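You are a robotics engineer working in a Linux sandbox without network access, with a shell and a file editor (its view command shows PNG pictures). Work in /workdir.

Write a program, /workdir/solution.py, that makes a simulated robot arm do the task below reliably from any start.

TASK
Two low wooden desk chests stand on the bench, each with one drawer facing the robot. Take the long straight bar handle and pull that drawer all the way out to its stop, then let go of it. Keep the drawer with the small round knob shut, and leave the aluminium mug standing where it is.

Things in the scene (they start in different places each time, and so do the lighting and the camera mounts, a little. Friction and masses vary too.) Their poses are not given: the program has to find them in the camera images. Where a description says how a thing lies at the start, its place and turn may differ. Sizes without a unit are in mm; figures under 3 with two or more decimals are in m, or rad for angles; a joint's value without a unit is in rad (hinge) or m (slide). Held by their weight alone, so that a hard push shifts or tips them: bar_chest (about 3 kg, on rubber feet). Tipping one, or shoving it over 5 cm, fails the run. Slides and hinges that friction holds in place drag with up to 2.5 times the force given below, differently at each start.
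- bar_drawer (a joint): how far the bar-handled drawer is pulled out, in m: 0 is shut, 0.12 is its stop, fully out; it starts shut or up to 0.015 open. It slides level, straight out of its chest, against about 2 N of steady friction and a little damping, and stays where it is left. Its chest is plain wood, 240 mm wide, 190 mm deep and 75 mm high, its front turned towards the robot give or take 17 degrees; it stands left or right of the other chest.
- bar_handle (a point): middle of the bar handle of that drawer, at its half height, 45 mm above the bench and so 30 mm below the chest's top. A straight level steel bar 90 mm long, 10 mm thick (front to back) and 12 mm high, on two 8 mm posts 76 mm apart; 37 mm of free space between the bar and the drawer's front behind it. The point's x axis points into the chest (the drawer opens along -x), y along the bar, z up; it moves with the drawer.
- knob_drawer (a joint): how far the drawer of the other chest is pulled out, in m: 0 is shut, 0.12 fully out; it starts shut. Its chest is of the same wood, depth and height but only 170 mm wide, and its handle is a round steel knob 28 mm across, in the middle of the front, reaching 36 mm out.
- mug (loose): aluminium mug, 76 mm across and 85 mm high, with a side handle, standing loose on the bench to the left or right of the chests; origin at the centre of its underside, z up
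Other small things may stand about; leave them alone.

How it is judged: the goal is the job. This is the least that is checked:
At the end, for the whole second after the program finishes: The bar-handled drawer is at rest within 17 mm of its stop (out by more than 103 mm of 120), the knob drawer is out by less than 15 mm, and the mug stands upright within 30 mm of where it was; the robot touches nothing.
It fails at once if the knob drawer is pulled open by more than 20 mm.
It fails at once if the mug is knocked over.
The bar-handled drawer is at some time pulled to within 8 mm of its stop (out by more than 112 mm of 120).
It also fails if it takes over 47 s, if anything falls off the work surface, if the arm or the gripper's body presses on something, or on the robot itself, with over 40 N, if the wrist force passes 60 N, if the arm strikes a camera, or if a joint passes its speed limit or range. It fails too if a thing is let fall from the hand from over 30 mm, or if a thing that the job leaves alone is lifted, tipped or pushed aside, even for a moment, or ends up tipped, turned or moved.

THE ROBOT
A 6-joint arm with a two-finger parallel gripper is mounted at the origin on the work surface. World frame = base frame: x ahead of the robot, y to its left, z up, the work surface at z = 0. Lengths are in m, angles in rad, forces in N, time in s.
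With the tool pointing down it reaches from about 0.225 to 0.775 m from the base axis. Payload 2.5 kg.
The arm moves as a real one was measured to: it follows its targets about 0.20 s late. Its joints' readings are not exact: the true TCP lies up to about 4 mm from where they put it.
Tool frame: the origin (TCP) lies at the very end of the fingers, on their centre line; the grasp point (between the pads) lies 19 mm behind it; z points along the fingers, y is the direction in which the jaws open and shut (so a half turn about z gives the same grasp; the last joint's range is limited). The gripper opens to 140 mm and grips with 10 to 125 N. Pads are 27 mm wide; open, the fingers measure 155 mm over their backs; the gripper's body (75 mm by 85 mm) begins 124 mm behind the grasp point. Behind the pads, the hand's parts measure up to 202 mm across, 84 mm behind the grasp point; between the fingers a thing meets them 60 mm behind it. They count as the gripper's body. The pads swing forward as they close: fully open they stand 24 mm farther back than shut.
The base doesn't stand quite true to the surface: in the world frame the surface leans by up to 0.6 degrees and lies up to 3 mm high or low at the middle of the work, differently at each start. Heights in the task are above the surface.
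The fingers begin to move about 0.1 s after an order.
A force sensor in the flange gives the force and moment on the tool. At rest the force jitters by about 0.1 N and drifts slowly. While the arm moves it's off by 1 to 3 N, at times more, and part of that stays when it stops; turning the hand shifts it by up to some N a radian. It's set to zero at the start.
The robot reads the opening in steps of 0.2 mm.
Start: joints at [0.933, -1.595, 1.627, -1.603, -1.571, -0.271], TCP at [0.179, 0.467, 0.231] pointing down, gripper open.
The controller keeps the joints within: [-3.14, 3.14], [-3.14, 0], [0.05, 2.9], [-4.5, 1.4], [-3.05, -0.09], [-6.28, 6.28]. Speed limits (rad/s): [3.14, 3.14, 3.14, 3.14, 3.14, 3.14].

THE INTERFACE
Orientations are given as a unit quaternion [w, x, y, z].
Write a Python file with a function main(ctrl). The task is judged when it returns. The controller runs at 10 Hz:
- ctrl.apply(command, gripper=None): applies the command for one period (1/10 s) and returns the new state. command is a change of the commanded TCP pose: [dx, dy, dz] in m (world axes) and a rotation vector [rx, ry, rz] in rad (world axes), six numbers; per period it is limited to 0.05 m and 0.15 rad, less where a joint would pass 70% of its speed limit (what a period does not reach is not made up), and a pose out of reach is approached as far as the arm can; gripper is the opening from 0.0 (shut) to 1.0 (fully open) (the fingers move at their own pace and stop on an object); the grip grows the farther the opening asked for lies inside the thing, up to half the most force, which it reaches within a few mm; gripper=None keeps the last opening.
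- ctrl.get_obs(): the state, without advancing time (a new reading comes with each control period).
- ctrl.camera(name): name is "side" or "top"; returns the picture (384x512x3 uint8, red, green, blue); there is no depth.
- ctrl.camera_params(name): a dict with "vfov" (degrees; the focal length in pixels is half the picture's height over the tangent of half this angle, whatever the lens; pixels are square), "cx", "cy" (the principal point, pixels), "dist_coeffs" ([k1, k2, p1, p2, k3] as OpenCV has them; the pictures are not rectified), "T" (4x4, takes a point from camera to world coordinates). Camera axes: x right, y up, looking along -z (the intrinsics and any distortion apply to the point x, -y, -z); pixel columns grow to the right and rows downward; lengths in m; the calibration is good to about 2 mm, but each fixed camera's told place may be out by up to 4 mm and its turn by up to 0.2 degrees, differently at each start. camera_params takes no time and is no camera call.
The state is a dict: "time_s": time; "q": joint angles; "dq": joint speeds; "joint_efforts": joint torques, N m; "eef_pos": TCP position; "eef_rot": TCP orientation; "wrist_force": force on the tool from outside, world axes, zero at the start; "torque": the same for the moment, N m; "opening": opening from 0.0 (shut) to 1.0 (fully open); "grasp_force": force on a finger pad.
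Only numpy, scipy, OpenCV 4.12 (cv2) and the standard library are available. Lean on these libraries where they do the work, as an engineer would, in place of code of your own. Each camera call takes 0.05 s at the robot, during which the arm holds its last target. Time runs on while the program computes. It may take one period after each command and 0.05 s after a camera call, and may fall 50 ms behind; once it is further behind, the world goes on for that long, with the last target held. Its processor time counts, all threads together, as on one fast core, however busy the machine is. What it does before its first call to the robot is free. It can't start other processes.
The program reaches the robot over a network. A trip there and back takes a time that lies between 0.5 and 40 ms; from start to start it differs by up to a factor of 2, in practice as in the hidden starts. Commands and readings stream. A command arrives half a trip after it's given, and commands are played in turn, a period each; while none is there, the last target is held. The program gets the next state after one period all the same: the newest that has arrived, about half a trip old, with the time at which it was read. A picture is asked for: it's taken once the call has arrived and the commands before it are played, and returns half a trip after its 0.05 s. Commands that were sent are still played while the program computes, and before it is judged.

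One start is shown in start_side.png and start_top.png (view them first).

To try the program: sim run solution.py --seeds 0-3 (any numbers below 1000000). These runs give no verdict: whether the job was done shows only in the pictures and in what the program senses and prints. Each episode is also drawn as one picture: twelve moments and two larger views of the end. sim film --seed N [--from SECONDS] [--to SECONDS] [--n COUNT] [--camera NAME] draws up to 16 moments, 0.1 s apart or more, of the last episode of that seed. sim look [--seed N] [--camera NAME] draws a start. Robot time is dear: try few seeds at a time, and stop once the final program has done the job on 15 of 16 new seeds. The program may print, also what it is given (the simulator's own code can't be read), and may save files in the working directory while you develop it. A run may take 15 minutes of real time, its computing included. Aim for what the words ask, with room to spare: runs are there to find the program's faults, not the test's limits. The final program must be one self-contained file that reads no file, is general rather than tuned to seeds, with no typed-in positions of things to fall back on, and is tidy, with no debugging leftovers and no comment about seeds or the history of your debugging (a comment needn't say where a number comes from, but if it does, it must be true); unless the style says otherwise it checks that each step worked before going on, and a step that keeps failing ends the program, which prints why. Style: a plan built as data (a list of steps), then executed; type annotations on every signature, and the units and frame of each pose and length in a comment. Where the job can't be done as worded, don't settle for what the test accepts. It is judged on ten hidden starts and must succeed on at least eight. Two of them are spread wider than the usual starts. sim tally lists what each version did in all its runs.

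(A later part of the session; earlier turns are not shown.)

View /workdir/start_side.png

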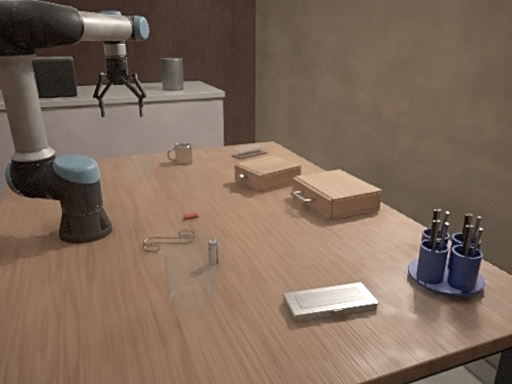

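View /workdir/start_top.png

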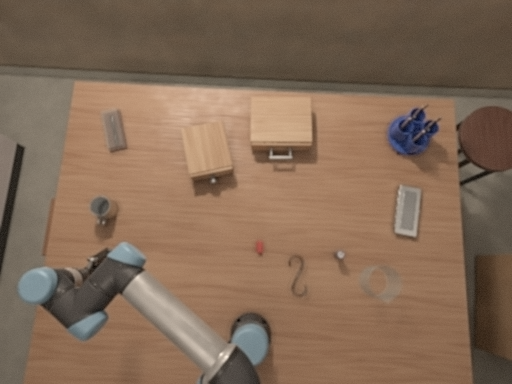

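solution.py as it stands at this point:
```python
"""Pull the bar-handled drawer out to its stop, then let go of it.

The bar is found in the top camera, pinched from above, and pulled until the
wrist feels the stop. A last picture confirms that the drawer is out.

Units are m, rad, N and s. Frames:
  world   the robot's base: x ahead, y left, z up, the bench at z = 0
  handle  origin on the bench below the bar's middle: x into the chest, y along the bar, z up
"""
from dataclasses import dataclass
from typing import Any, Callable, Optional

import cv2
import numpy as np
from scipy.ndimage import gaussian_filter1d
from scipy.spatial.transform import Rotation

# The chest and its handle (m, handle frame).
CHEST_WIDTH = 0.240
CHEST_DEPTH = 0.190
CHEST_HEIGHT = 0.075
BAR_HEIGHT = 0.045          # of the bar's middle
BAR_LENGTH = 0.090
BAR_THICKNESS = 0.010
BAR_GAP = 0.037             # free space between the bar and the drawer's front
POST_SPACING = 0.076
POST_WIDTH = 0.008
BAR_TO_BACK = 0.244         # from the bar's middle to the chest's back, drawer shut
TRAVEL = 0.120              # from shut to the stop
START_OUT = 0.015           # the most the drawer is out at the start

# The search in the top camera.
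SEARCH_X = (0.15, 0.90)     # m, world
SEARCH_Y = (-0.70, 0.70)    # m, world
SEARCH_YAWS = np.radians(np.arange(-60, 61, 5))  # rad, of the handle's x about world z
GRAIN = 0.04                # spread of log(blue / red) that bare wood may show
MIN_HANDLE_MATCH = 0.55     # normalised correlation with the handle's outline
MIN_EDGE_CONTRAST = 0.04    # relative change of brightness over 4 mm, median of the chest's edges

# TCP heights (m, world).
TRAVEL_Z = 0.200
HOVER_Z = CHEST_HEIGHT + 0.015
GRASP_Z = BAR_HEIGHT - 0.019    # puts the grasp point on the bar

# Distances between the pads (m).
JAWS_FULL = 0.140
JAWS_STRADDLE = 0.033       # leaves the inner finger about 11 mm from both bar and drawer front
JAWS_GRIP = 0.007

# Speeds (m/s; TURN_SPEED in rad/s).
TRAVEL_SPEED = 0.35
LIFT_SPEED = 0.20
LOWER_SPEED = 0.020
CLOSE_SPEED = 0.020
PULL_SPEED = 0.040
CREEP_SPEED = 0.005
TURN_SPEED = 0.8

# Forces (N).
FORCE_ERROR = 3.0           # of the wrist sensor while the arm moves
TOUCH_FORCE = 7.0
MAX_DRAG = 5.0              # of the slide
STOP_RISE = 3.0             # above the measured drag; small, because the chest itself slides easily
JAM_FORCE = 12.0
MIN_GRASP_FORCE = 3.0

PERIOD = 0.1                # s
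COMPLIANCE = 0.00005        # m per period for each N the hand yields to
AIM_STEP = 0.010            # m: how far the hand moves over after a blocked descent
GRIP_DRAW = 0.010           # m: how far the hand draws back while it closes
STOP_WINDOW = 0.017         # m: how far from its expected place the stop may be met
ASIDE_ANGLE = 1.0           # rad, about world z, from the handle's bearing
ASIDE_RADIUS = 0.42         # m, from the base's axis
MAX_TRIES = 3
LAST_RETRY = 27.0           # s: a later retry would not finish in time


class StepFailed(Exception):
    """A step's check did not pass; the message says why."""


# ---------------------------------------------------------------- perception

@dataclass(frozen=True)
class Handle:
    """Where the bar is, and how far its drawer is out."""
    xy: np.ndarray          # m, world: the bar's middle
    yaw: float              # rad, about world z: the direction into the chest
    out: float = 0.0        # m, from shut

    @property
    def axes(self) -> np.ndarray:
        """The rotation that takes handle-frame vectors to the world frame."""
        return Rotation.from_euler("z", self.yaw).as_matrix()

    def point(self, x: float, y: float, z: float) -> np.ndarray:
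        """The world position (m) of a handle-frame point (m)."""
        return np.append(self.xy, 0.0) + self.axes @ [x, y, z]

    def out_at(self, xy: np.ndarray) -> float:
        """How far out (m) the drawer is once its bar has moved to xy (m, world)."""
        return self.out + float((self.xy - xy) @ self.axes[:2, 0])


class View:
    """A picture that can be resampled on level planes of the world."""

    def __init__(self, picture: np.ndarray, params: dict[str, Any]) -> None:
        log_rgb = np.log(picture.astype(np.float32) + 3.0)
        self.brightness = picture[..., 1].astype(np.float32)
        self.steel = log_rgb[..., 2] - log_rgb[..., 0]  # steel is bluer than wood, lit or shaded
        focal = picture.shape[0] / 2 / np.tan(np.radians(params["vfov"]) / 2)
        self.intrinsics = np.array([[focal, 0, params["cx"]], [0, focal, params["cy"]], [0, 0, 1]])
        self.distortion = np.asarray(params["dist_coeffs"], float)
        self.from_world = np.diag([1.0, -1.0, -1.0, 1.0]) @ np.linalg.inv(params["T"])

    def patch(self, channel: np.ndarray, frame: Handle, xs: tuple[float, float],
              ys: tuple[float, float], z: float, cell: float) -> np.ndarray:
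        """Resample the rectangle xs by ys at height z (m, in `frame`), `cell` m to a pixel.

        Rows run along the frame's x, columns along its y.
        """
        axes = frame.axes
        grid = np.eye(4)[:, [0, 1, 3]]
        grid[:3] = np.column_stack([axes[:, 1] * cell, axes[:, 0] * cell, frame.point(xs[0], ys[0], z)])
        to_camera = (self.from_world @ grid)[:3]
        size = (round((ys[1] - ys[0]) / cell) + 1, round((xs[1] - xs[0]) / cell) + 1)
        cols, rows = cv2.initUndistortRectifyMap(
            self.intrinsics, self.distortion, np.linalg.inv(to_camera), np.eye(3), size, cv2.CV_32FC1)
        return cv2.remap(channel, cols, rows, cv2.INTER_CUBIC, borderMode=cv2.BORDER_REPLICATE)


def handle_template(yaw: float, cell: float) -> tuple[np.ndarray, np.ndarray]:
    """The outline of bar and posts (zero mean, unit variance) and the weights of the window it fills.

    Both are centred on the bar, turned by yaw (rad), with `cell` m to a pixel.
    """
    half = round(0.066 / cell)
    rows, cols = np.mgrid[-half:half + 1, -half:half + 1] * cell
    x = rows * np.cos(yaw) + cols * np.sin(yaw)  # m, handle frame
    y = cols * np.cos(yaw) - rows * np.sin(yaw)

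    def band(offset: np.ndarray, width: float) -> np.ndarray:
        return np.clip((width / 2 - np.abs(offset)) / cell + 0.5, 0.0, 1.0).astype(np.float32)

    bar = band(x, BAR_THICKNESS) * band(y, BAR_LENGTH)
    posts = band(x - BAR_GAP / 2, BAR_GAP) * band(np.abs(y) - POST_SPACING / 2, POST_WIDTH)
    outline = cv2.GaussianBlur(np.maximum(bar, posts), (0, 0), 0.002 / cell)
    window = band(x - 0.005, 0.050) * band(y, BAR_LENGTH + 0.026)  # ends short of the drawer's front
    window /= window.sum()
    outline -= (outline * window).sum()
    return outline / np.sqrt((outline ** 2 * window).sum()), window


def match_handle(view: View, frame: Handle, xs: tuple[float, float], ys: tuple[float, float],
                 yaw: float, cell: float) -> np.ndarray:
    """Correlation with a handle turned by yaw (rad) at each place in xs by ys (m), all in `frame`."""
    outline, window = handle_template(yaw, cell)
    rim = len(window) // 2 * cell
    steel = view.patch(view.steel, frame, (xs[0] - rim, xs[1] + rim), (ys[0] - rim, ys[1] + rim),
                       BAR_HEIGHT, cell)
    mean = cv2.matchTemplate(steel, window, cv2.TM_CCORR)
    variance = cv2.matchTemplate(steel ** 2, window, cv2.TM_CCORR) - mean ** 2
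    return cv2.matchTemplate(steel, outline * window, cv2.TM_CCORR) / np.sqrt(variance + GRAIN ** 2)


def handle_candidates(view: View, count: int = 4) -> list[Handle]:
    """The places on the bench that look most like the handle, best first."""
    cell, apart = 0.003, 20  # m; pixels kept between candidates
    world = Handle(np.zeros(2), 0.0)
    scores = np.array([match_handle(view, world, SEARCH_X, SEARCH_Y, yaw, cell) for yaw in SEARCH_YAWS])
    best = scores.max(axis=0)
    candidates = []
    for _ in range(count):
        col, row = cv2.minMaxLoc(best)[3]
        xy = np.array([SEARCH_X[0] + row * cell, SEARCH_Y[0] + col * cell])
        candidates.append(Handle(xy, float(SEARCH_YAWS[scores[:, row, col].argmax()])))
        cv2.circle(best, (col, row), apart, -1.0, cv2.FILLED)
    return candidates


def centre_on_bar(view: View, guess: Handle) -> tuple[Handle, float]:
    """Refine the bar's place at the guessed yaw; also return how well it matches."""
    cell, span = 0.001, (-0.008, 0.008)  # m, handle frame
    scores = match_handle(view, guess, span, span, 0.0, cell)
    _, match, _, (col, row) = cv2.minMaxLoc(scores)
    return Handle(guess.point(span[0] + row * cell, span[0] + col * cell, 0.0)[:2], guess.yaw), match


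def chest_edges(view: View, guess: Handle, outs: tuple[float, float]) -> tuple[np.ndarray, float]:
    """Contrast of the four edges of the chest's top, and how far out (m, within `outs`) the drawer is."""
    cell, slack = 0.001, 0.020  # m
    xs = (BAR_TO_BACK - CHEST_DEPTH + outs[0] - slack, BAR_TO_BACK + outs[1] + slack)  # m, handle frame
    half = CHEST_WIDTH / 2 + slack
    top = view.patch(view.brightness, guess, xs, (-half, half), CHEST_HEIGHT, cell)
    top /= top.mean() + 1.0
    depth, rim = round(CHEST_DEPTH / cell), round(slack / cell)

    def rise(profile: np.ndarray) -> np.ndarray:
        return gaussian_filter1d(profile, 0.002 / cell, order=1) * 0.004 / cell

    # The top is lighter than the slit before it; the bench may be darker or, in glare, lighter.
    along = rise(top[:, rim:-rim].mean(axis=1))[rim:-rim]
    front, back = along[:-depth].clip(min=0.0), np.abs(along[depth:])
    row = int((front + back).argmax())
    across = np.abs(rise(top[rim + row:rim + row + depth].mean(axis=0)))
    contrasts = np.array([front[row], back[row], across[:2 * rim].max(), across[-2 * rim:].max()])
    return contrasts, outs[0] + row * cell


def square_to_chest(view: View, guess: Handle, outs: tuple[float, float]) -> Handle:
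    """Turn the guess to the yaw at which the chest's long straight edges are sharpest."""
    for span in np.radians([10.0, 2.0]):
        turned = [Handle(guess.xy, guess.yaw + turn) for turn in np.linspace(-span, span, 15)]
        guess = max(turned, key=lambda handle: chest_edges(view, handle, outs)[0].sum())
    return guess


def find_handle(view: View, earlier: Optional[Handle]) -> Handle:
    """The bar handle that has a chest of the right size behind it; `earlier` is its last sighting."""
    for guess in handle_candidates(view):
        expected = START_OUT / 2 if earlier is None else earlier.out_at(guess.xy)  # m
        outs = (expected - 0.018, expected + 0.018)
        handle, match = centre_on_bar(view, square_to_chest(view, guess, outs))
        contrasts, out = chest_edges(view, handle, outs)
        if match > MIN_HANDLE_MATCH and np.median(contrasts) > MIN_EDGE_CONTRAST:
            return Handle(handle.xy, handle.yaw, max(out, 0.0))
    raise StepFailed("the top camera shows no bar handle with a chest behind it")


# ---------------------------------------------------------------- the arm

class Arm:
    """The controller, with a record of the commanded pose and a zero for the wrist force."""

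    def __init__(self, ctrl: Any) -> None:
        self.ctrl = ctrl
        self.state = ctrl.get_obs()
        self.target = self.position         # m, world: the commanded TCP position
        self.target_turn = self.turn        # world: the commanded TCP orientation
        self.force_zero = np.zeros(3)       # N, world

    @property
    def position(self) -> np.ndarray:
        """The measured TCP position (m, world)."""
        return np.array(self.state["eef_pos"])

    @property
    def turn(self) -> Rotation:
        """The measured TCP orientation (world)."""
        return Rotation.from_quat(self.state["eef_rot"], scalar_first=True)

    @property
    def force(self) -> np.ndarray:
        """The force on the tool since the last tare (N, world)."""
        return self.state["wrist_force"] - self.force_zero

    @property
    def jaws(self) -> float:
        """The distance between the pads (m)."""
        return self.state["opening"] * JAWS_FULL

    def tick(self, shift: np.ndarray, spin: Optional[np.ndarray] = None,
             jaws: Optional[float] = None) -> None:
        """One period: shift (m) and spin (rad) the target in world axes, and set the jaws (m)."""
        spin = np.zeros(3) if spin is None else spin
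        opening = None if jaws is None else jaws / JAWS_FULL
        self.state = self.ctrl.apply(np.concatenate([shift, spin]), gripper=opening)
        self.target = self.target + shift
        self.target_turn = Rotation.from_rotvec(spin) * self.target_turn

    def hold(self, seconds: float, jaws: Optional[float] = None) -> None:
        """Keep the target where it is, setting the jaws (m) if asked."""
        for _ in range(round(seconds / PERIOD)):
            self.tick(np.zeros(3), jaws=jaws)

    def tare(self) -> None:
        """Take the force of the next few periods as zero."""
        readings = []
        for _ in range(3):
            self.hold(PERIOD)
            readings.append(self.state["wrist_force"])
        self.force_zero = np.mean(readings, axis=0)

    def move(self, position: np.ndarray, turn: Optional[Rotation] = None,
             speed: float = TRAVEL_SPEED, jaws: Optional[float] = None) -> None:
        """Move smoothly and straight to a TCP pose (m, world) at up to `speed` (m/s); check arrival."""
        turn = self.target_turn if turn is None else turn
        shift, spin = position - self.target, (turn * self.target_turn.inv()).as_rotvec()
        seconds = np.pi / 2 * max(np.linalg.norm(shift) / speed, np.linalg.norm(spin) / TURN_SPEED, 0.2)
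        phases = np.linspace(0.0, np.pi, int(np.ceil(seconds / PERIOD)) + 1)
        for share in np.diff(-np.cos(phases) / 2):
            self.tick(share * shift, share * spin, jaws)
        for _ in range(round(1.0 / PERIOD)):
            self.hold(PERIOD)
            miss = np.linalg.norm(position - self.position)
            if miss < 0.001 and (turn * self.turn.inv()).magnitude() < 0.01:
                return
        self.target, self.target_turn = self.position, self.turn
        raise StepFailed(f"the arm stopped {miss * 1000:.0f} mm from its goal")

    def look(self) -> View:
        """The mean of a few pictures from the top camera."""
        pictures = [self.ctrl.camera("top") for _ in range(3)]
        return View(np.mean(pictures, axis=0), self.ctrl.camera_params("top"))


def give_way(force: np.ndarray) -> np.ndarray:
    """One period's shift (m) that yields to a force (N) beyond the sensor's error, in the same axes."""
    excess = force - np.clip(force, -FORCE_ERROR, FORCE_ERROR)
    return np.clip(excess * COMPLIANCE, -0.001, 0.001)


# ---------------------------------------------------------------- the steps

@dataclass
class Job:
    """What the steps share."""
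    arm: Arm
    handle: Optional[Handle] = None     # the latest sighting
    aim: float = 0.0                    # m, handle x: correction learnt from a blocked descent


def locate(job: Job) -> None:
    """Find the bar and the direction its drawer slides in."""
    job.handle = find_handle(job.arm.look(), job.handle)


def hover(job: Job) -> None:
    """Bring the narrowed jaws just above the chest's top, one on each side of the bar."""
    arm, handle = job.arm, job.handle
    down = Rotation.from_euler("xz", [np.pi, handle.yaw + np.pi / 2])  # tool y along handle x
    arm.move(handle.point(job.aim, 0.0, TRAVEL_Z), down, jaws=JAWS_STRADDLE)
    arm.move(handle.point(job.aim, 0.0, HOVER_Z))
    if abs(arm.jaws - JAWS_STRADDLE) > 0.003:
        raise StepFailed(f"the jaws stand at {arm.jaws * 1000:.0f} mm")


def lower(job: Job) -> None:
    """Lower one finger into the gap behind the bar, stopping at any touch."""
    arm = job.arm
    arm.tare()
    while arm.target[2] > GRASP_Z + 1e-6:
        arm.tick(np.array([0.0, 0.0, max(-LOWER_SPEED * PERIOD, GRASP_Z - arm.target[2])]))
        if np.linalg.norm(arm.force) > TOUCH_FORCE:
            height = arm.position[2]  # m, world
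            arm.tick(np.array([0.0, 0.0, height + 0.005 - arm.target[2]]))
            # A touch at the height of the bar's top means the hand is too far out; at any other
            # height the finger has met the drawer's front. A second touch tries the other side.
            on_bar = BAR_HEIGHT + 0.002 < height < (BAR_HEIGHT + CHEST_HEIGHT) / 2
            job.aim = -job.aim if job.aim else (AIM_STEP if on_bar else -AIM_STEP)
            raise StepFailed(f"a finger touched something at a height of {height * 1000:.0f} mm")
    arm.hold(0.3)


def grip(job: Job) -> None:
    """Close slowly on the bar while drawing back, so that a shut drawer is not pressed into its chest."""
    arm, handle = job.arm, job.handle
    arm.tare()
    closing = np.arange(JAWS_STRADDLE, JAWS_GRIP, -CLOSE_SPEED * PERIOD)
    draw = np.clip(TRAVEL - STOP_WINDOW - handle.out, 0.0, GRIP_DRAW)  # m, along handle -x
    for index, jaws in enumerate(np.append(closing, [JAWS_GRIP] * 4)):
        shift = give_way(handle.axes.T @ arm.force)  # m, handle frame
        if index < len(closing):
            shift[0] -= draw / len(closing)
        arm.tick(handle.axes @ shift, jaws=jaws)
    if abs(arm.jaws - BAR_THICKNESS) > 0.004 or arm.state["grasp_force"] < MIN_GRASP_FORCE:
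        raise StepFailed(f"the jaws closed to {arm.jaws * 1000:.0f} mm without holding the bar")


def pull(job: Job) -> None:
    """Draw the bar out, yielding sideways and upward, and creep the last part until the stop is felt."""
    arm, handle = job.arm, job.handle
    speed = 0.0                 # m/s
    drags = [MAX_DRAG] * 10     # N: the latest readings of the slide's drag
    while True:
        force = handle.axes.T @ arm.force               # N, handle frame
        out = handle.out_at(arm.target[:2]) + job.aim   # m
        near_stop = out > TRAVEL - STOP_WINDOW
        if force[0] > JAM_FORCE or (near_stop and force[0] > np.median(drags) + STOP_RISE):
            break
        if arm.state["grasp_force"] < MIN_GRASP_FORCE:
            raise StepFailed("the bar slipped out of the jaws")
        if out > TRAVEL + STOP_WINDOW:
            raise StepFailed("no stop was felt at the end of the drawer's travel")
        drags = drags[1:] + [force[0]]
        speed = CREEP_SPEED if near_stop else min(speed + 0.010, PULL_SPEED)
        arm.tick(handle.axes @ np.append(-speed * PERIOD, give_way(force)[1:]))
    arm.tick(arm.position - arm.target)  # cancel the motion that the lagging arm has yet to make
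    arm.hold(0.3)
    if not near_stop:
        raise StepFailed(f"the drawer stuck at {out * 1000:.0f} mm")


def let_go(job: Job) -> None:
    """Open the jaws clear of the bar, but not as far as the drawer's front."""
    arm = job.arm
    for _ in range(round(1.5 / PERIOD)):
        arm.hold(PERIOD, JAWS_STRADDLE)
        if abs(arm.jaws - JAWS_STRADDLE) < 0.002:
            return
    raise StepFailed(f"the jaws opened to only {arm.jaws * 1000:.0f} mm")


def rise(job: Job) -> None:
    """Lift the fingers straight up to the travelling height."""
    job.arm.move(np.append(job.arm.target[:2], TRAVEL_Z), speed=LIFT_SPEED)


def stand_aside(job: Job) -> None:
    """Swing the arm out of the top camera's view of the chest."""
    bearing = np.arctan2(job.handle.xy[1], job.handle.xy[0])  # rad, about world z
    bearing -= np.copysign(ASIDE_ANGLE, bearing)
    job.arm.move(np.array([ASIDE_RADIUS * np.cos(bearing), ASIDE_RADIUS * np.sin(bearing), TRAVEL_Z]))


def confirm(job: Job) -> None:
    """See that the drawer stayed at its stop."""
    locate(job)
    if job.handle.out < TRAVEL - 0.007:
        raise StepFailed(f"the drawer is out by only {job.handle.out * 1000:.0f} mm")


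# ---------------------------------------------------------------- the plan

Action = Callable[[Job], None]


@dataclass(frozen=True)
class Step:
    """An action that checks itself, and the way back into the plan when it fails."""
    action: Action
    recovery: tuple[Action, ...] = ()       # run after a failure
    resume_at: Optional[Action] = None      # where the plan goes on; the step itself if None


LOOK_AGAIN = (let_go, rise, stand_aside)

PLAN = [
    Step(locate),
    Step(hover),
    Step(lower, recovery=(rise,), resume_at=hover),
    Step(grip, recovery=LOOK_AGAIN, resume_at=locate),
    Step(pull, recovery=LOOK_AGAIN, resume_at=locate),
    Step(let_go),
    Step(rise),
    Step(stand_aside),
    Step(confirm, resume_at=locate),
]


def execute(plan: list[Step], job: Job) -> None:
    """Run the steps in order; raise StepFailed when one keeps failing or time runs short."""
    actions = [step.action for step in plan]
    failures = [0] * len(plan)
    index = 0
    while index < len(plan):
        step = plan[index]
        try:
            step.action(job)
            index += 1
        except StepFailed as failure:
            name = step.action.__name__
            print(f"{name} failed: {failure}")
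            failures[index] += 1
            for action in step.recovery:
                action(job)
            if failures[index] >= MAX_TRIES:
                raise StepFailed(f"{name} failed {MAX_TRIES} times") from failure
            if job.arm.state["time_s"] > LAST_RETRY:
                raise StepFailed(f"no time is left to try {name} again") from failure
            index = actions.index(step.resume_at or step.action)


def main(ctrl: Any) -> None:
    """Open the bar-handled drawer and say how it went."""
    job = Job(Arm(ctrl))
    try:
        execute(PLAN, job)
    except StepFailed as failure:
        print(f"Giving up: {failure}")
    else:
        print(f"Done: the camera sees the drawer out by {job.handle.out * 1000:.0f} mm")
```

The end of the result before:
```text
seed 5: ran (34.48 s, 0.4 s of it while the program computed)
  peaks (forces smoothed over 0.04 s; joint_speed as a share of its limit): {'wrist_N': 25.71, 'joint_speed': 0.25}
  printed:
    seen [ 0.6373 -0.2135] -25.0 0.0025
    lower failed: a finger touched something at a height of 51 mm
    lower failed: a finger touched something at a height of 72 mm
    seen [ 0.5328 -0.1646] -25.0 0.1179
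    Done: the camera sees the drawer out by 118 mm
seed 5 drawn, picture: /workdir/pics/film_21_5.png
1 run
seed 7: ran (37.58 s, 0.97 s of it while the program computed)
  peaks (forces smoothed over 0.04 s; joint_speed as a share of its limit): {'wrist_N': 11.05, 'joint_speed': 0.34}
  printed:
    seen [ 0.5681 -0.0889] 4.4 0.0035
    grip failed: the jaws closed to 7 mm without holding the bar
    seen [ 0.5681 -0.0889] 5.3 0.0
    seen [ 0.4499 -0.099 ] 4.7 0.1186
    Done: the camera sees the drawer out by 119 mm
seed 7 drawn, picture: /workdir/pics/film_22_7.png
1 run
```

```bash
cd /workdir; python3 - <<'E'
s=open("solution.py").read()
a=s.index("            # A touch at the height");b=s.index("            raise StepFailed(f\"a finger touched")
s=s[:a]+"            job.aim = -job.aim if job.aim else -AIM_STEP  # try farther from the chest, then nearer\n"+s[b:]
s=s.replace("""# m, handle x: correction learnt from a blocked descent""","# m, handle x: offset to try after a blocked descent")
open("solution.py","w").write(s)
E
cat solution.py; sim run solution.py --seeds 1000-1003
```

```text
"""Pull the bar-handled drawer out to its stop, then let go of it.

The bar is found in the top camera, pinched from above, and pulled until the
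wrist feels the stop. A last picture confirms that the drawer is out.

Units are m, rad, N and s. Frames:
  world   the robot's base: x ahead, y left, z up, the bench at z = 0
  handle  origin on the bench below the bar's middle: x into the chest, y along the bar, z up
"""
from dataclasses import dataclass
from typing import Any, Callable, Optional

import cv2
import numpy as np
from scipy.ndimage import gaussian_filter1d
from scipy.spatial.transform import Rotation

# The chest and its handle (m, handle frame).
CHEST_WIDTH = 0.240
CHEST_DEPTH = 0.190
CHEST_HEIGHT = 0.075
BAR_HEIGHT = 0.045          # of the bar's middle
BAR_LENGTH = 0.090
BAR_THICKNESS = 0.010
BAR_GAP = 0.037             # free space between the bar and the drawer's front
POST_SPACING = 0.076
POST_WIDTH = 0.008
BAR_TO_BACK = 0.244         # from the bar's middle to the chest's back, drawer shut
TRAVEL = 0.120              # from shut to the stop
START_OUT = 0.015           # the most the drawer is out at the start

# The search in the top camera.
SEARCH_X = (0.15, 0.90)     # m, world
SEARCH_Y = (-0.70, 0.70)    # m, world
SEARCH_YAWS = np.radians(np.arange(-60, 61, 5))  # rad, of the handle's x about world z
GRAIN = 0.04                # spread of log(blue / red) that bare wood may show
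MIN_HANDLE_MATCH = 0.55     # normalised correlation with the handle's outline
MIN_EDGE_CONTRAST = 0.04    # relative change of brightness over 4 mm, median of the chest's edges

# TCP heights (m, world).
TRAVEL_Z = 0.200
HOVER_Z = CHEST_HEIGHT + 0.015
GRASP_Z = BAR_HEIGHT - 0.019    # puts the grasp point on the bar

# Distances between the pads (m).
JAWS_FULL = 0.140
JAWS_STRADDLE = 0.033       # leaves the inner finger about 11 mm from both bar and drawer front
JAWS_GRIP = 0.007

# Speeds (m/s; TURN_SPEED in rad/s).
TRAVEL_SPEED = 0.35
LIFT_SPEED = 0.20
LOWER_SPEED = 0.020
CLOSE_SPEED = 0.020
PULL_SPEED = 0.040
CREEP_SPEED = 0.005
TURN_SPEED = 0.8

# Forces (N).
FORCE_ERROR = 3.0           # of the wrist sensor while the arm moves
TOUCH_FORCE = 7.0
MAX_DRAG = 5.0              # of the slide
STOP_RISE = 3.0             # above the measured drag; small, because the chest itself slides easily
JAM_FORCE = 12.0
MIN_GRASP_FORCE = 3.0

PERIOD = 0.1                # s
COMPLIANCE = 0.00005        # m per period for each N the hand yields to
AIM_STEP = 0.010            # m: how far the hand moves over after a blocked descent
GRIP_DRAW = 0.010           # m: how far the hand draws back while it closes
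STOP_WINDOW = 0.017         # m: how far from its expected place the stop may be met
ASIDE_ANGLE = 1.0           # rad, about world z, from the handle's bearing
ASIDE_RADIUS = 0.42         # m, from the base's axis
MAX_TRIES = 3
LAST_RETRY = 27.0           # s: a later retry would not finish in time


class StepFailed(Exception):
    """A step's check did not pass; the message says why."""


# ---------------------------------------------------------------- perception

@dataclass(frozen=True)
class Handle:
    """Where the bar is, and how far its drawer is out."""
    xy: np.ndarray          # m, world: the bar's middle
    yaw: float              # rad, about world z: the direction into the chest
    out: float = 0.0        # m, from shut

    @property
    def axes(self) -> np.ndarray:
        """The rotation that takes handle-frame vectors to the world frame."""
        return Rotation.from_euler("z", self.yaw).as_matrix()

    def point(self, x: float, y: float, z: float) -> np.ndarray:
        """The world position (m) of a handle-frame point (m)."""
        return np.append(self.xy, 0.0) + self.axes @ [x, y, z]

    def out_at(self, xy: np.ndarray) -> float:
        """How far out (m) the drawer is once its bar has moved to xy (m, world)."""
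        return self.out + float((self.xy - xy) @ self.axes[:2, 0])


class View:
    """A picture that can be resampled on level planes of the world."""

    def __init__(self, picture: np.ndarray, params: dict[str, Any]) -> None:
        log_rgb = np.log(picture.astype(np.float32) + 3.0)
        self.brightness = picture[..., 1].astype(np.float32)
        self.steel = log_rgb[..., 2] - log_rgb[..., 0]  # steel is bluer than wood, lit or shaded
        focal = picture.shape[0] / 2 / np.tan(np.radians(params["vfov"]) / 2)
        self.intrinsics = np.array([[focal, 0, params["cx"]], [0, focal, params["cy"]], [0, 0, 1]])
        self.distortion = np.asarray(params["dist_coeffs"], float)
        self.from_world = np.diag([1.0, -1.0, -1.0, 1.0]) @ np.linalg.inv(params["T"])

    def patch(self, channel: np.ndarray, frame: Handle, xs: tuple[float, float],
              ys: tuple[float, float], z: float, cell: float) -> np.ndarray:
        """Resample the rectangle xs by ys at height z (m, in `frame`), `cell` m to a pixel.

        Rows run along the frame's x, columns along its y.
        """
        axes = frame.axes
        grid = np.eye(4)[:, [0, 1, 3]]
        grid[:3] = np.column_stack([axes[:, 1] * cell, axes[:, 0] * cell, frame.point(xs[0], ys[0], z)])
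        to_camera = (self.from_world @ grid)[:3]
        size = (round((ys[1] - ys[0]) / cell) + 1, round((xs[1] - xs[0]) / cell) + 1)
        cols, rows = cv2.initUndistortRectifyMap(
            self.intrinsics, self.distortion, np.linalg.inv(to_camera), np.eye(3), size, cv2.CV_32FC1)
        return cv2.remap(channel, cols, rows, cv2.INTER_CUBIC, borderMode=cv2.BORDER_REPLICATE)


def handle_template(yaw: float, cell: float) -> tuple[np.ndarray, np.ndarray]:
    """The outline of bar and posts (zero mean, unit variance) and the weights of the window it fills.

    Both are centred on the bar, turned by yaw (rad), with `cell` m to a pixel.
    """
    half = round(0.066 / cell)
    rows, cols = np.mgrid[-half:half + 1, -half:half + 1] * cell
    x = rows * np.cos(yaw) + cols * np.sin(yaw)  # m, handle frame
    y = cols * np.cos(yaw) - rows * np.sin(yaw)

    def band(offset: np.ndarray, width: float) -> np.ndarray:
        return np.clip((width / 2 - np.abs(offset)) / cell + 0.5, 0.0, 1.0).astype(np.float32)

    bar = band(x, BAR_THICKNESS) * band(y, BAR_LENGTH)
    posts = band(x - BAR_GAP / 2, BAR_GAP) * band(np.abs(y) - POST_SPACING / 2, POST_WIDTH)
    outline = cv2.GaussianBlur(np.maximum(bar, posts), (0, 0), 0.002 / cell)
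    window = band(x - 0.005, 0.050) * band(y, BAR_LENGTH + 0.026)  # ends short of the drawer's front
    window /= window.sum()
    outline -= (outline * window).sum()
    return outline / np.sqrt((outline ** 2 * window).sum()), window


def match_handle(view: View, frame: Handle, xs: tuple[float, float], ys: tuple[float, float],
                 yaw: float, cell: float) -> np.ndarray:
    """Correlation with a handle turned by yaw (rad) at each place in xs by ys (m), all in `frame`."""
    outline, window = handle_template(yaw, cell)
    rim = len(window) // 2 * cell
    steel = view.patch(view.steel, frame, (xs[0] - rim, xs[1] + rim), (ys[0] - rim, ys[1] + rim),
                       BAR_HEIGHT, cell)
    mean = cv2.matchTemplate(steel, window, cv2.TM_CCORR)
    variance = cv2.matchTemplate(steel ** 2, window, cv2.TM_CCORR) - mean ** 2
    return cv2.matchTemplate(steel, outline * window, cv2.TM_CCORR) / np.sqrt(variance + GRAIN ** 2)


def handle_candidates(view: View, count: int = 4) -> list[Handle]:
    """The places on the bench that look most like the handle, best first."""
    cell, apart = 0.003, 20  # m; pixels kept between candidates
    world = Handle(np.zeros(2), 0.0)
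    scores = np.array([match_handle(view, world, SEARCH_X, SEARCH_Y, yaw, cell) for yaw in SEARCH_YAWS])
    best = scores.max(axis=0)
    candidates = []
    for _ in range(count):
        col, row = cv2.minMaxLoc(best)[3]
        xy = np.array([SEARCH_X[0] + row * cell, SEARCH_Y[0] + col * cell])
        candidates.append(Handle(xy, float(SEARCH_YAWS[scores[:, row, col].argmax()])))
        cv2.circle(best, (col, row), apart, -1.0, cv2.FILLED)
    return candidates


def centre_on_bar(view: View, guess: Handle) -> tuple[Handle, float]:
    """Refine the bar's place at the guessed yaw; also return how well it matches."""
    cell, span = 0.001, (-0.008, 0.008)  # m, handle frame
    scores = match_handle(view, guess, span, span, 0.0, cell)
    _, match, _, (col, row) = cv2.minMaxLoc(scores)
    return Handle(guess.point(span[0] + row * cell, span[0] + col * cell, 0.0)[:2], guess.yaw), match


def chest_edges(view: View, guess: Handle, outs: tuple[float, float]) -> tuple[np.ndarray, float]:
    """Contrast of the four edges of the chest's top, and how far out (m, within `outs`) the drawer is."""
    cell, slack = 0.001, 0.020  # m
    xs = (BAR_TO_BACK - CHEST_DEPTH + outs[0] - slack, BAR_TO_BACK + outs[1] + slack)  # m, handle frame
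    half = CHEST_WIDTH / 2 + slack
    top = view.patch(view.brightness, guess, xs, (-half, half), CHEST_HEIGHT, cell)
    top /= top.mean() + 1.0
    depth, rim = round(CHEST_DEPTH / cell), round(slack / cell)

    def rise(profile: np.ndarray) -> np.ndarray:
        return gaussian_filter1d(profile, 0.002 / cell, order=1) * 0.004 / cell

    # The top is lighter than the slit before it; the bench may be darker or, in glare, lighter.
    along = rise(top[:, rim:-rim].mean(axis=1))[rim:-rim]
    front, back = along[:-depth].clip(min=0.0), np.abs(along[depth:])
    row = int((front + back).argmax())
    across = np.abs(rise(top[rim + row:rim + row + depth].mean(axis=0)))
    contrasts = np.array([front[row], back[row], across[:2 * rim].max(), across[-2 * rim:].max()])
    return contrasts, outs[0] + row * cell


def square_to_chest(view: View, guess: Handle, outs: tuple[float, float]) -> Handle:
    """Turn the guess to the yaw at which the chest's long straight edges are sharpest."""
    for span in np.radians([10.0, 2.0]):
        turned = [Handle(guess.xy, guess.yaw + turn) for turn in np.linspace(-span, span, 15)]
        guess = max(turned, key=lambda handle: chest_edges(view, handle, outs)[0].sum())
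    return guess


def find_handle(view: View, earlier: Optional[Handle]) -> Handle:
    """The bar handle that has a chest of the right size behind it; `earlier` is its last sighting."""
    for guess in handle_candidates(view):
        expected = START_OUT / 2 if earlier is None else earlier.out_at(guess.xy)  # m
        outs = (expected - 0.018, expected + 0.018)
        handle, match = centre_on_bar(view, square_to_chest(view, guess, outs))
        contrasts, out = chest_edges(view, handle, outs)
        if match > MIN_HANDLE_MATCH and np.median(contrasts) > MIN_EDGE_CONTRAST:
            return Handle(handle.xy, handle.yaw, max(out, 0.0))
    raise StepFailed("the top camera shows no bar handle with a chest behind it")


# ---------------------------------------------------------------- the arm

class Arm:
    """The controller, with a record of the commanded pose and a zero for the wrist force."""

    def __init__(self, ctrl: Any) -> None:
        self.ctrl = ctrl
        self.state = ctrl.get_obs()
        self.target = self.position         # m, world: the commanded TCP position
        self.target_turn = self.turn        # world: the commanded TCP orientation
        self.force_zero = np.zeros(3)       # N, world

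    @property
    def position(self) -> np.ndarray:
        """The measured TCP position (m, world)."""
        return np.array(self.state["eef_pos"])

    @property
    def turn(self) -> Rotation:
        """The measured TCP orientation (world)."""
        return Rotation.from_quat(self.state["eef_rot"], scalar_first=True)

    @property
    def force(self) -> np.ndarray:
        """The force on the tool since the last tare (N, world)."""
        return self.state["wrist_force"] - self.force_zero

    @property
    def jaws(self) -> float:
        """The distance between the pads (m)."""
        return self.state["opening"] * JAWS_FULL

    def tick(self, shift: np.ndarray, spin: Optional[np.ndarray] = None,
             jaws: Optional[float] = None) -> None:
        """One period: shift (m) and spin (rad) the target in world axes, and set the jaws (m)."""
        spin = np.zeros(3) if spin is None else spin
        opening = None if jaws is None else jaws / JAWS_FULL
        self.state = self.ctrl.apply(np.concatenate([shift, spin]), gripper=opening)
        self.target = self.target + shift
        self.target_turn = Rotation.from_rotvec(spin) * self.target_turn

    def hold(self, seconds: float, jaws: Optional[float] = None) -> None:
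        """Keep the target where it is, setting the jaws (m) if asked."""
        for _ in range(round(seconds / PERIOD)):
            self.tick(np.zeros(3), jaws=jaws)

    def tare(self) -> None:
        """Take the force of the next few periods as zero."""
        readings = []
        for _ in range(3):
            self.hold(PERIOD)
            readings.append(self.state["wrist_force"])
        self.force_zero = np.mean(readings, axis=0)

    def move(self, position: np.ndarray, turn: Optional[Rotation] = None,
             speed: float = TRAVEL_SPEED, jaws: Optional[float] = None) -> None:
        """Move smoothly and straight to a TCP pose (m, world) at up to `speed` (m/s); check arrival."""
        turn = self.target_turn if turn is None else turn
        shift, spin = position - self.target, (turn * self.target_turn.inv()).as_rotvec()
        seconds = np.pi / 2 * max(np.linalg.norm(shift) / speed, np.linalg.norm(spin) / TURN_SPEED, 0.2)
        phases = np.linspace(0.0, np.pi, int(np.ceil(seconds / PERIOD)) + 1)
        for share in np.diff(-np.cos(phases) / 2):
            self.tick(share * shift, share * spin, jaws)
        for _ in range(round(1.0 / PERIOD)):
            self.hold(PERIOD)
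            miss = np.linalg.norm(position - self.position)
            if miss < 0.001 and (turn * self.turn.inv()).magnitude() < 0.01:
                return
        self.target, self.target_turn = self.position, self.turn
        raise StepFailed(f"the arm stopped {miss * 1000:.0f} mm from its goal")

    def look(self) -> View:
        """The mean of a few pictures from the top camera."""
        pictures = [self.ctrl.camera("top") for _ in range(3)]
        return View(np.mean(pictures, axis=0), self.ctrl.camera_params("top"))


def give_way(force: np.ndarray) -> np.ndarray:
    """One period's shift (m) that yields to a force (N) beyond the sensor's error, in the same axes."""
    excess = force - np.clip(force, -FORCE_ERROR, FORCE_ERROR)
    return np.clip(excess * COMPLIANCE, -0.001, 0.001)


# ---------------------------------------------------------------- the steps

@dataclass
class Job:
    """What the steps share."""
    arm: Arm
    handle: Optional[Handle] = None     # the latest sighting
    aim: float = 0.0                    # m, handle x: offset to try after a blocked descent


def locate(job: Job) -> None:
    """Find the bar and the direction its drawer slides in."""
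    job.handle = find_handle(job.arm.look(), job.handle)


def hover(job: Job) -> None:
    """Bring the narrowed jaws just above the chest's top, one on each side of the bar."""
    arm, handle = job.arm, job.handle
    down = Rotation.from_euler("xz", [np.pi, handle.yaw + np.pi / 2])  # tool y along handle x
    arm.move(handle.point(job.aim, 0.0, TRAVEL_Z), down, jaws=JAWS_STRADDLE)
    arm.move(handle.point(job.aim, 0.0, HOVER_Z))
    if abs(arm.jaws - JAWS_STRADDLE) > 0.003:
        raise StepFailed(f"the jaws stand at {arm.jaws * 1000:.0f} mm")


def lower(job: Job) -> None:
    """Lower one finger into the gap behind the bar, stopping at any touch."""
    arm = job.arm
    arm.tare()
    while arm.target[2] > GRASP_Z + 1e-6:
        arm.tick(np.array([0.0, 0.0, max(-LOWER_SPEED * PERIOD, GRASP_Z - arm.target[2])]))
        if np.linalg.norm(arm.force) > TOUCH_FORCE:
            height = arm.position[2]  # m, world
            arm.tick(np.array([0.0, 0.0, height + 0.005 - arm.target[2]]))
            job.aim = -job.aim if job.aim else -AIM_STEP  # try farther from the chest, then nearer
            raise StepFailed(f"a finger touched something at a height of {height * 1000:.0f} mm")
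    arm.hold(0.3)


def grip(job: Job) -> None:
    """Close slowly on the bar while drawing back, so that a shut drawer is not pressed into its chest."""
    arm, handle = job.arm, job.handle
    arm.tare()
    closing = np.arange(JAWS_STRADDLE, JAWS_GRIP, -CLOSE_SPEED * PERIOD)
    draw = np.clip(TRAVEL - STOP_WINDOW - handle.out, 0.0, GRIP_DRAW)  # m, along handle -x
    for index, jaws in enumerate(np.append(closing, [JAWS_GRIP] * 4)):
        shift = give_way(handle.axes.T @ arm.force)  # m, handle frame
        if index < len(closing):
            shift[0] -= draw / len(closing)
        arm.tick(handle.axes @ shift, jaws=jaws)
    if abs(arm.jaws - BAR_THICKNESS) > 0.004 or arm.state["grasp_force"] < MIN_GRASP_FORCE:
        raise StepFailed(f"the jaws closed to {arm.jaws * 1000:.0f} mm without holding the bar")


def pull(job: Job) -> None:
    """Draw the bar out, yielding sideways and upward, and creep the last part until the stop is felt."""
    arm, handle = job.arm, job.handle
    speed = 0.0                 # m/s
    drags = [MAX_DRAG] * 10     # N: the latest readings of the slide's drag
    while True:
        force = handle.axes.T @ arm.force               # N, handle frame
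        out = handle.out_at(arm.target[:2]) + job.aim   # m
        near_stop = out > TRAVEL - STOP_WINDOW
        if force[0] > JAM_FORCE or (near_stop and force[0] > np.median(drags) + STOP_RISE):
            break
        if arm.state["grasp_force"] < MIN_GRASP_FORCE:
            raise StepFailed("the bar slipped out of the jaws")
        if out > TRAVEL + STOP_WINDOW:
            raise StepFailed("no stop was felt at the end of the drawer's travel")
        drags = drags[1:] + [force[0]]
        speed = CREEP_SPEED if near_stop else min(speed + 0.010, PULL_SPEED)
        arm.tick(handle.axes @ np.append(-speed * PERIOD, give_way(force)[1:]))
    arm.tick(arm.position - arm.target)  # cancel the motion that the lagging arm has yet to make
    arm.hold(0.3)
    if not near_stop:
        raise StepFailed(f"the drawer stuck at {out * 1000:.0f} mm")


def let_go(job: Job) -> None:
    """Open the jaws clear of the bar, but not as far as the drawer's front."""
    arm = job.arm
    for _ in range(round(1.5 / PERIOD)):
        arm.hold(PERIOD, JAWS_STRADDLE)
        if abs(arm.jaws - JAWS_STRADDLE) < 0.002:
            return
    raise StepFailed(f"the jaws opened to only {arm.jaws * 1000:.0f} mm")


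def rise(job: Job) -> None:
    """Lift the fingers straight up to the travelling height."""
    job.arm.move(np.append(job.arm.target[:2], TRAVEL_Z), speed=LIFT_SPEED)


def stand_aside(job: Job) -> None:
    """Swing the arm out of the top camera's view of the chest."""
    bearing = np.arctan2(job.handle.xy[1], job.handle.xy[0])  # rad, about world z
    bearing -= np.copysign(ASIDE_ANGLE, bearing)
    job.arm.move(np.array([ASIDE_RADIUS * np.cos(bearing), ASIDE_RADIUS * np.sin(bearing), TRAVEL_Z]))


def confirm(job: Job) -> None:
    """See that the drawer stayed at its stop."""
    locate(job)
    if job.handle.out < TRAVEL - 0.007:
        raise StepFailed(f"the drawer is out by only {job.handle.out * 1000:.0f} mm")


# ---------------------------------------------------------------- the plan

Action = Callable[[Job], None]


@dataclass(frozen=True)
class Step:
    """An action that checks itself, and the way back into the plan when it fails."""
    action: Action
    recovery: tuple[Action, ...] = ()       # run after a failure
    resume_at: Optional[Action] = None      # where the plan goes on; the step itself if None


LOOK_AGAIN = (let_go, rise, stand_aside)

PLAN = [
    Step(locate),
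    Step(hover),
    Step(lower, recovery=(rise,), resume_at=hover),
    Step(grip, recovery=LOOK_AGAIN, resume_at=locate),
    Step(pull, recovery=LOOK_AGAIN, resume_at=locate),
    Step(let_go),
    Step(rise),
    Step(stand_aside),
    Step(confirm, resume_at=locate),
]


def execute(plan: list[Step], job: Job) -> None:
    """Run the steps in order; raise StepFailed when one keeps failing or time runs short."""
    actions = [step.action for step in plan]
    failures = [0] * len(plan)
    index = 0
    while index < len(plan):
        step = plan[index]
        try:
            step.action(job)
            index += 1
        except StepFailed as failure:
            name = step.action.__name__
            print(f"{name} failed: {failure}")
            failures[index] += 1
            for action in step.recovery:
                action(job)
            if failures[index] >= MAX_TRIES:
                raise StepFailed(f"{name} failed {MAX_TRIES} times") from failure
            if job.arm.state["time_s"] > LAST_RETRY:
                raise StepFailed(f"no time is left to try {name} again") from failure
            index = actions.index(step.resume_at or step.action)


def main(ctrl: Any) -> None:
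    """Open the bar-handled drawer and say how it went."""
    job = Job(Arm(ctrl))
    try:
        execute(PLAN, job)
    except StepFailed as failure:
        print(f"Giving up: {failure}")
    else:
        print(f"Done: the camera sees the drawer out by {job.handle.out * 1000:.0f} mm")
seed 1000: ran (24.47 s, 0.45 s of it while the program computed)
  peaks (forces smoothed over 0.04 s; joint_speed as a share of its limit): {'wrist_N': 11.53, 'joint_speed': 0.34}
  printed:
    Done: the camera sees the drawer out by 119 mm
seed 1001: ran (21.34 s, 0.4 s of it while the program computed)
  peaks (forces smoothed over 0.04 s; joint_speed as a share of its limit): {'wrist_N': 10.43, 'joint_speed': 0.31}
  printed:
    Done: the camera sees the drawer out by 117 mm
seed 1002: ran (23.76 s, 0.48 s of it while the program computed)
  peaks (forces smoothed over 0.04 s; joint_speed as a share of its limit): {'wrist_N': 10.54, 'joint_speed': 0.31}
  printed:
    Done: the camera sees the drawer out by 118 mm
seed 1003: ran (22.33 s, 0.47 s of it while the program computed)
  peaks (forces smoothed over 0.04 s; joint_speed as a share of its limit): {'wrist_N': 12.47, 'joint_speed': 0.3}
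  printed:
    Done: the camera sees the drawer out by 119 mm
seed 1000 drawn, picture: /workdir/pics/film_26_1000.png
seed 1001 drawn, picture: /workdir/pics/film_26_1001.png
seed 1002 drawn, picture: /workdir/pics/film_26_1002.png
seed 1003 drawn, picture: /workdir/pics/film_26_1003.png
4 run
```

```bash
cd /workdir; sim run solution.py --seeds 1004-1009 | grep -v drawn; sim run solution.py --seeds 1010-1015 | grep -v drawn; sim tally
python3 - <<'E'
import cv2,glob,numpy as np
t=[]
for s in range(1000,1016):
    f=cv2.imread(glob.glob(f"pics/film_*_{s}.png")[0])
    a=cv2.resize(f[0:225,0:300],(400,300));b=cv2.resize(f[675:,600:],(400,300),interpolation=cv2.INTER_AREA);c=cv2.resize(f[675:,:600],(400,300),interpolation=cv2.INTER_AREA)
    t.append(np.hstack([a[60:,100:],b[60:,100:],c[20:260,30:370]]))
for k in (0,1): cv2.imwrite(f"end{k}.png",np.vstack([np.hstack(t[i:i+2]) for i in range(8*k,8*k+8,2)]))
E
```

View /workdir/end0.png

View /workdir/end1.png

```text
seed 1004: ran (20.2 s, 0.46 s of it while the program computed)
  peaks (forces smoothed over 0.04 s; joint_speed as a share of its limit): {'wrist_N': 10.2, 'joint_speed': 0.42}
  printed:
    Done: the camera sees the drawer out by 118 mm
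seed 1005: ran (21.88 s, 0.44 s of it while the program computed)
  peaks (forces smoothed over 0.04 s; joint_speed as a share of its limit): {'wrist_N': 12.32, 'joint_speed': 0.35}
  printed:
    Done: the camera sees the drawer out by 116 mm
seed 1006: ran (22.87 s, 0.57 s of it while the program computed)
  peaks (forces smoothed over 0.04 s; joint_speed as a share of its limit): {'wrist_N': 12.83, 'joint_speed': 0.28}
  printed:
    Done: the camera sees the drawer out by 120 mm
seed 1007: ran (23.18 s, 0.42 s of it while the program computed)
  peaks (forces smoothed over 0.04 s; joint_speed as a share of its limit): {'wrist_N': 12.59, 'joint_speed': 0.26}
  printed:
    Done: the camera sees the drawer out by 118 mm
seed 1008: ran (24.13 s, 0.29 s of it while the program computed)
  peaks (forces smoothed over 0.04 s; joint_speed as a share of its limit): {'wrist_N': 11.56, 'joint_speed': 0.32}
  printed:
    Done: the camera sees the drawer out by 118 mm
seed 1009: ran (21.76 s, 0.46 s of it while the program computed)
  peaks (forces smoothed over 0.04 s; joint_speed as a share of its limit): {'wrist_N': 14.58, 'joint_speed': 0.3}
  printed:
    Done: the camera sees the drawer out by 121 mm
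6 run
seed 1010: ran (22.87 s, 0.46 s of it while the program computed)
  peaks (forces smoothed over 0.04 s; joint_speed as a share of its limit): {'wrist_N': 9.38, 'joint_speed': 0.36}
  printed:
    Done: the camera sees the drawer out by 120 mm
seed 1011: ran (23.92 s, 0.4 s of it while the program computed)
  peaks (forces smoothed over 0.04 s; joint_speed as a share of its limit): {'wrist_N': 12.17, 'joint_speed': 0.29}
  printed:
    Done: the camera sees the drawer out by 117 mm
seed 1012: ran (22.77 s, 0.44 s of it while the program computed)
  peaks (forces smoothed over 0.04 s; joint_speed as a share of its limit): {'wrist_N': 11.15, 'joint_speed': 0.38}
  printed:
    Done: the camera sees the drawer out by 119 mm
seed 1013: ran (23.25 s, 0.51 s of it while the program computed)
  peaks (forces smoothed over 0.04 s; joint_speed as a share of its limit): {'wrist_N': 10.56, 'joint_speed': 0.27}
  printed:
    Done: the camera sees the drawer out by 117 mm
seed 1014: ran (24.08 s, 0.54 s of it while the program computed)
  peaks (forces smoothed over 0.04 s; joint_speed as a share of its limit): {'wrist_N': 11.62, 'joint_speed': 0.36}
  printed:
    Done: the camera sees the drawer out by 118 mm
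seed 1015: ran (23.59 s, 0.35 s of it while the program computed)
  peaks (forces smoothed over 0.04 s; joint_speed as a share of its limit): {'wrist_N': 11.44, 'joint_speed': 0.32}
  printed:
    Done: the camera sees the drawer out by 119 mm
6 run
version 1, cap.py: 2 runs, on seeds 0-1; peak wrist force 0 N, highest fall 0 mm, largest shift of a thing to be left alone 0 mm
version 2, cap.py: 10 runs, on seeds 2-11; peak wrist force 0 N, highest fall 0 mm, largest shift of a thing to be left alone 0 mm
version 3, dev.py: 1 runs, on seeds 0; peak wrist force 15 N, highest fall 0 mm, largest shift of a thing to be left alone 0 mm
version 4, dev.py: 3 runs, on seeds 1,3-4; peak wrist force 11 N, highest fall 0 mm, largest shift of a thing to be left alone 0 mm
version 5, touch.py: 1 runs, on seeds 1; peak wrist force 15 N, highest fall 0 mm, largest shift of a thing to be left alone 0 mm
version 6, dev.py: 1 runs, on seeds 5; peak wrist force 23 N, highest fall 0 mm, largest shift of a thing to be left alone 0 mm
version 7, dev.py: 1 runs, on seeds 6; peak wrist force 27 N, highest fall 0 mm, largest shift of a thing to be left alone 0 mm
version 8, touch.py: 1 runs, on seeds 5; peak wrist force 3 N, highest fall 0 mm, largest shift of a thing to be left alone 0 mm
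version 9, dev.py: 1 runs, on seeds 5; peak wrist force 26 N, highest fall 0 mm, largest shift of a thing to be left alone 0 mm
version 10, dev.py: 1 runs, on seeds 7; peak wrist force 11 N, highest fall 0 mm, largest shift of a thing to be left alone 0 mm
version 11, solution.py as it stands: 16 runs, on seeds 1000-1015; peak wrist force 15 N, highest fall 0 mm, largest shift of a thing to be left alone 0 mm
```

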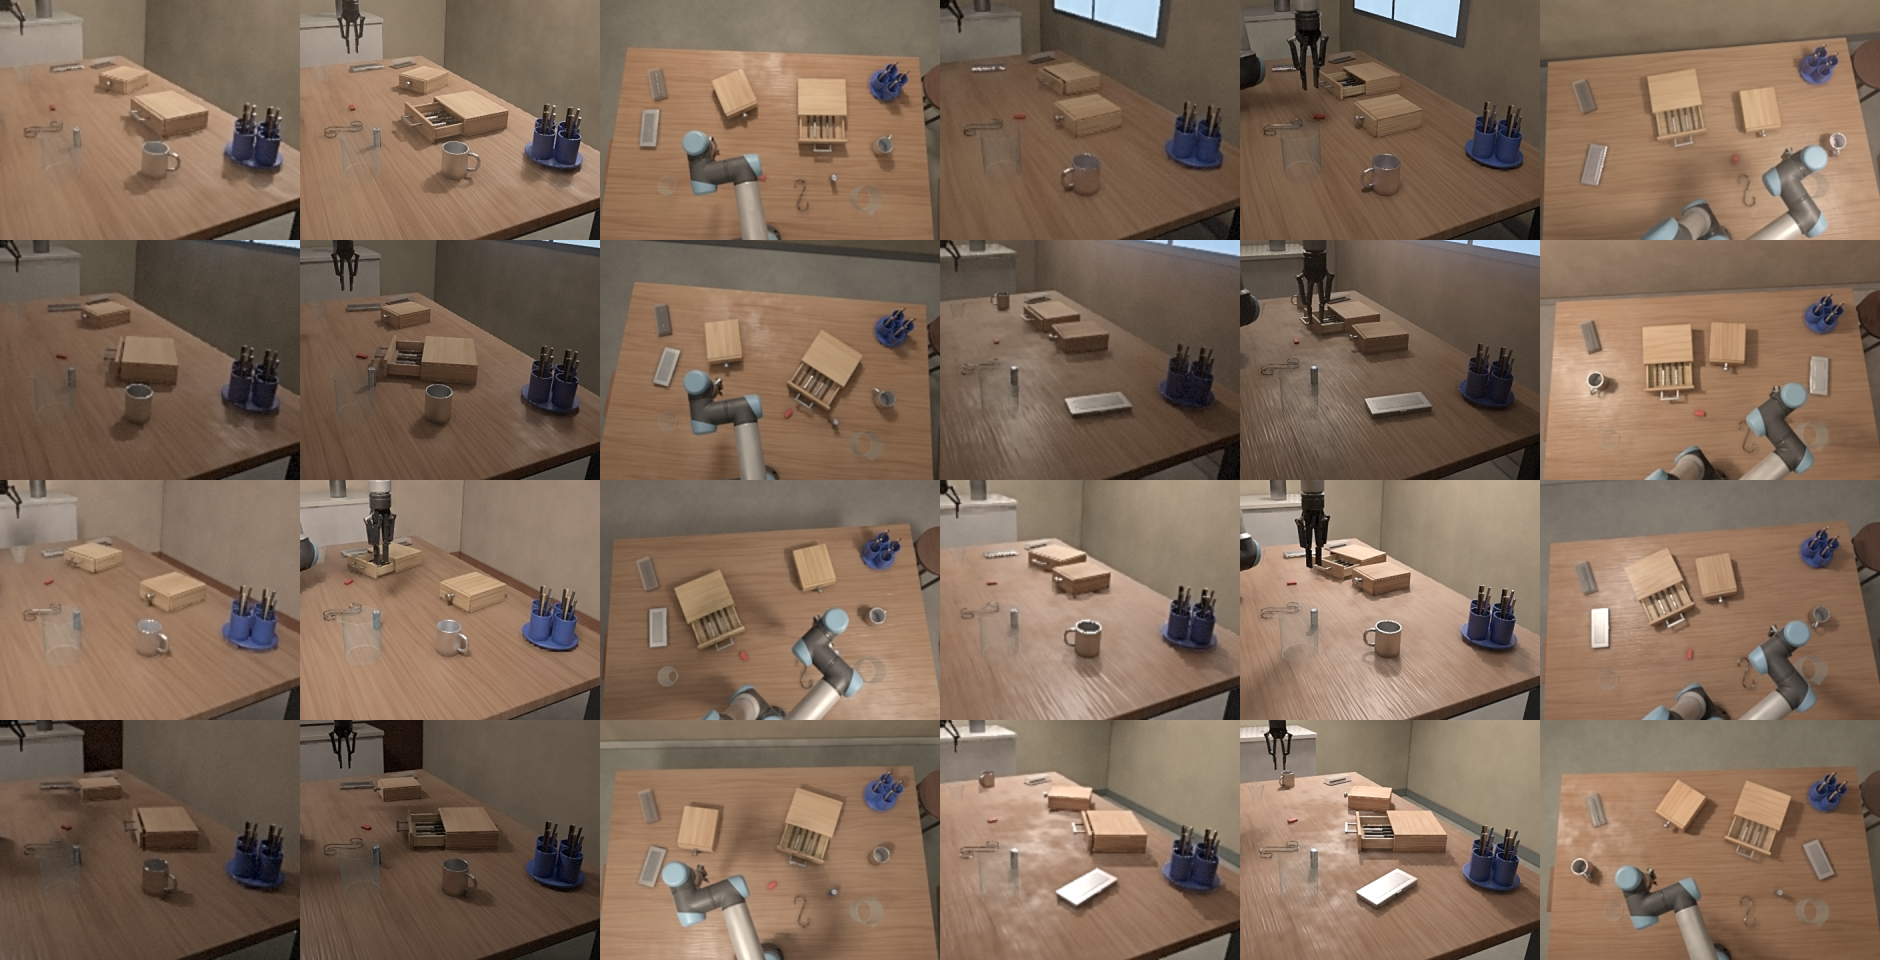

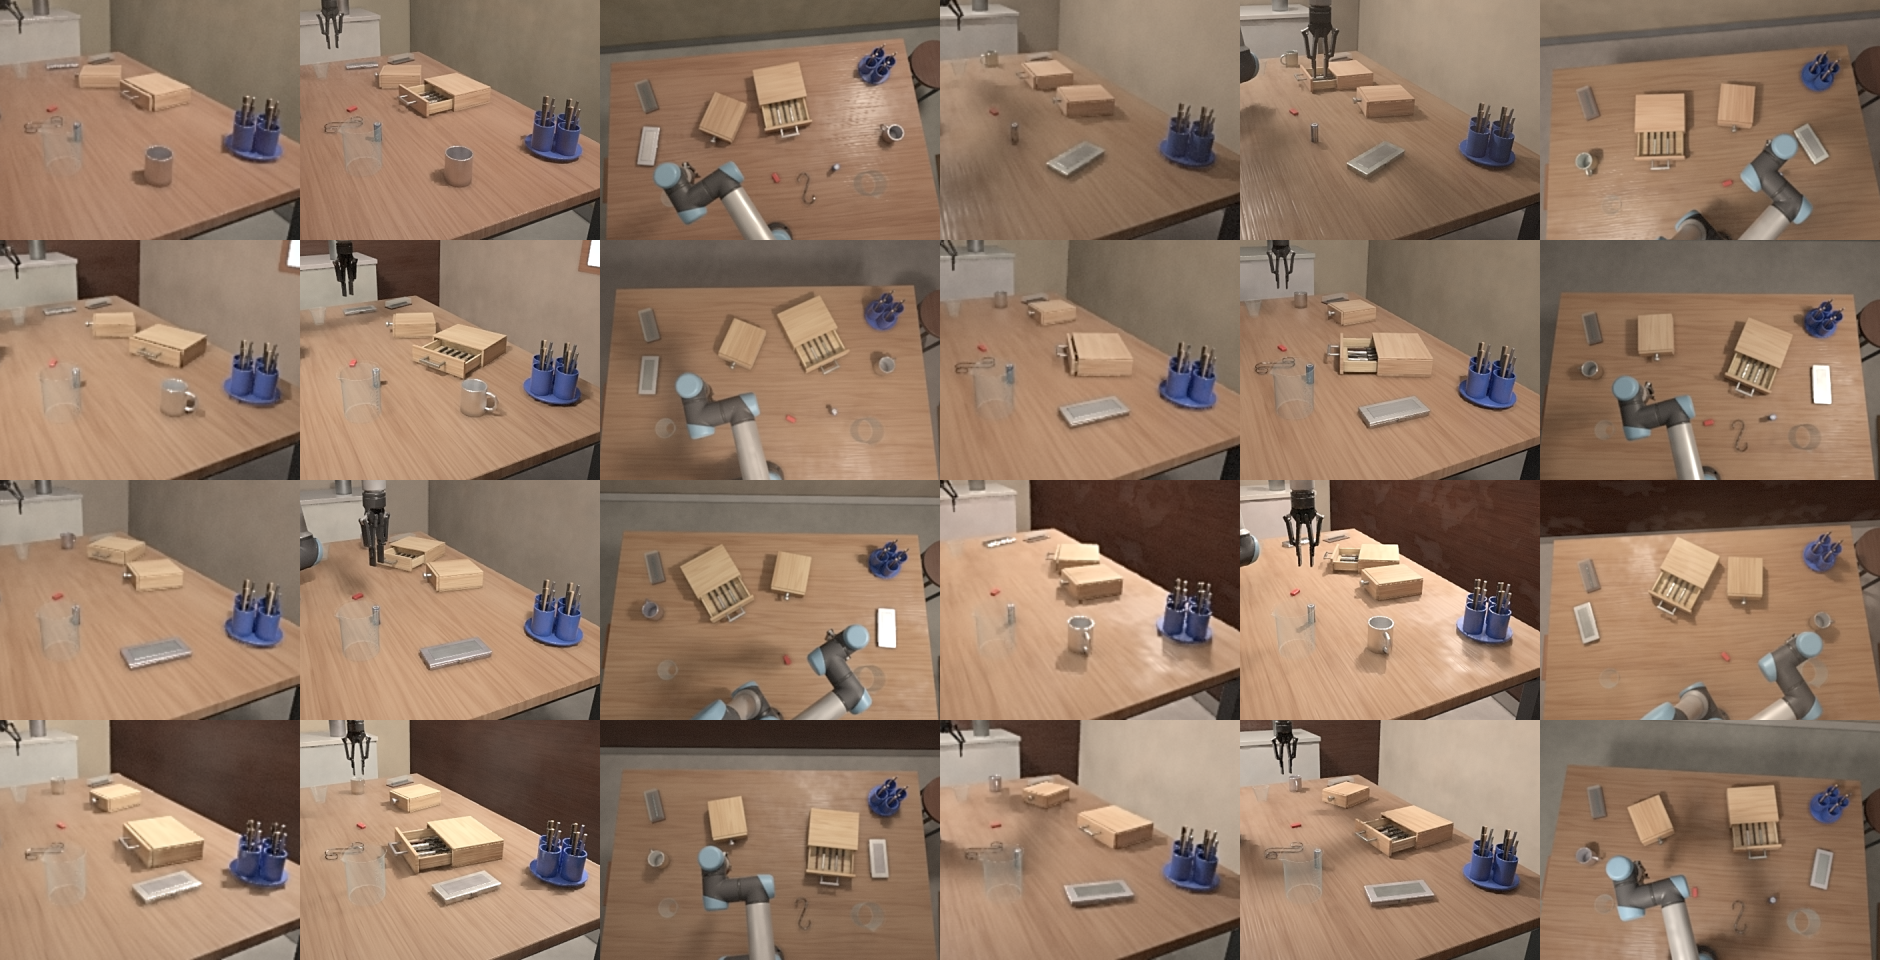

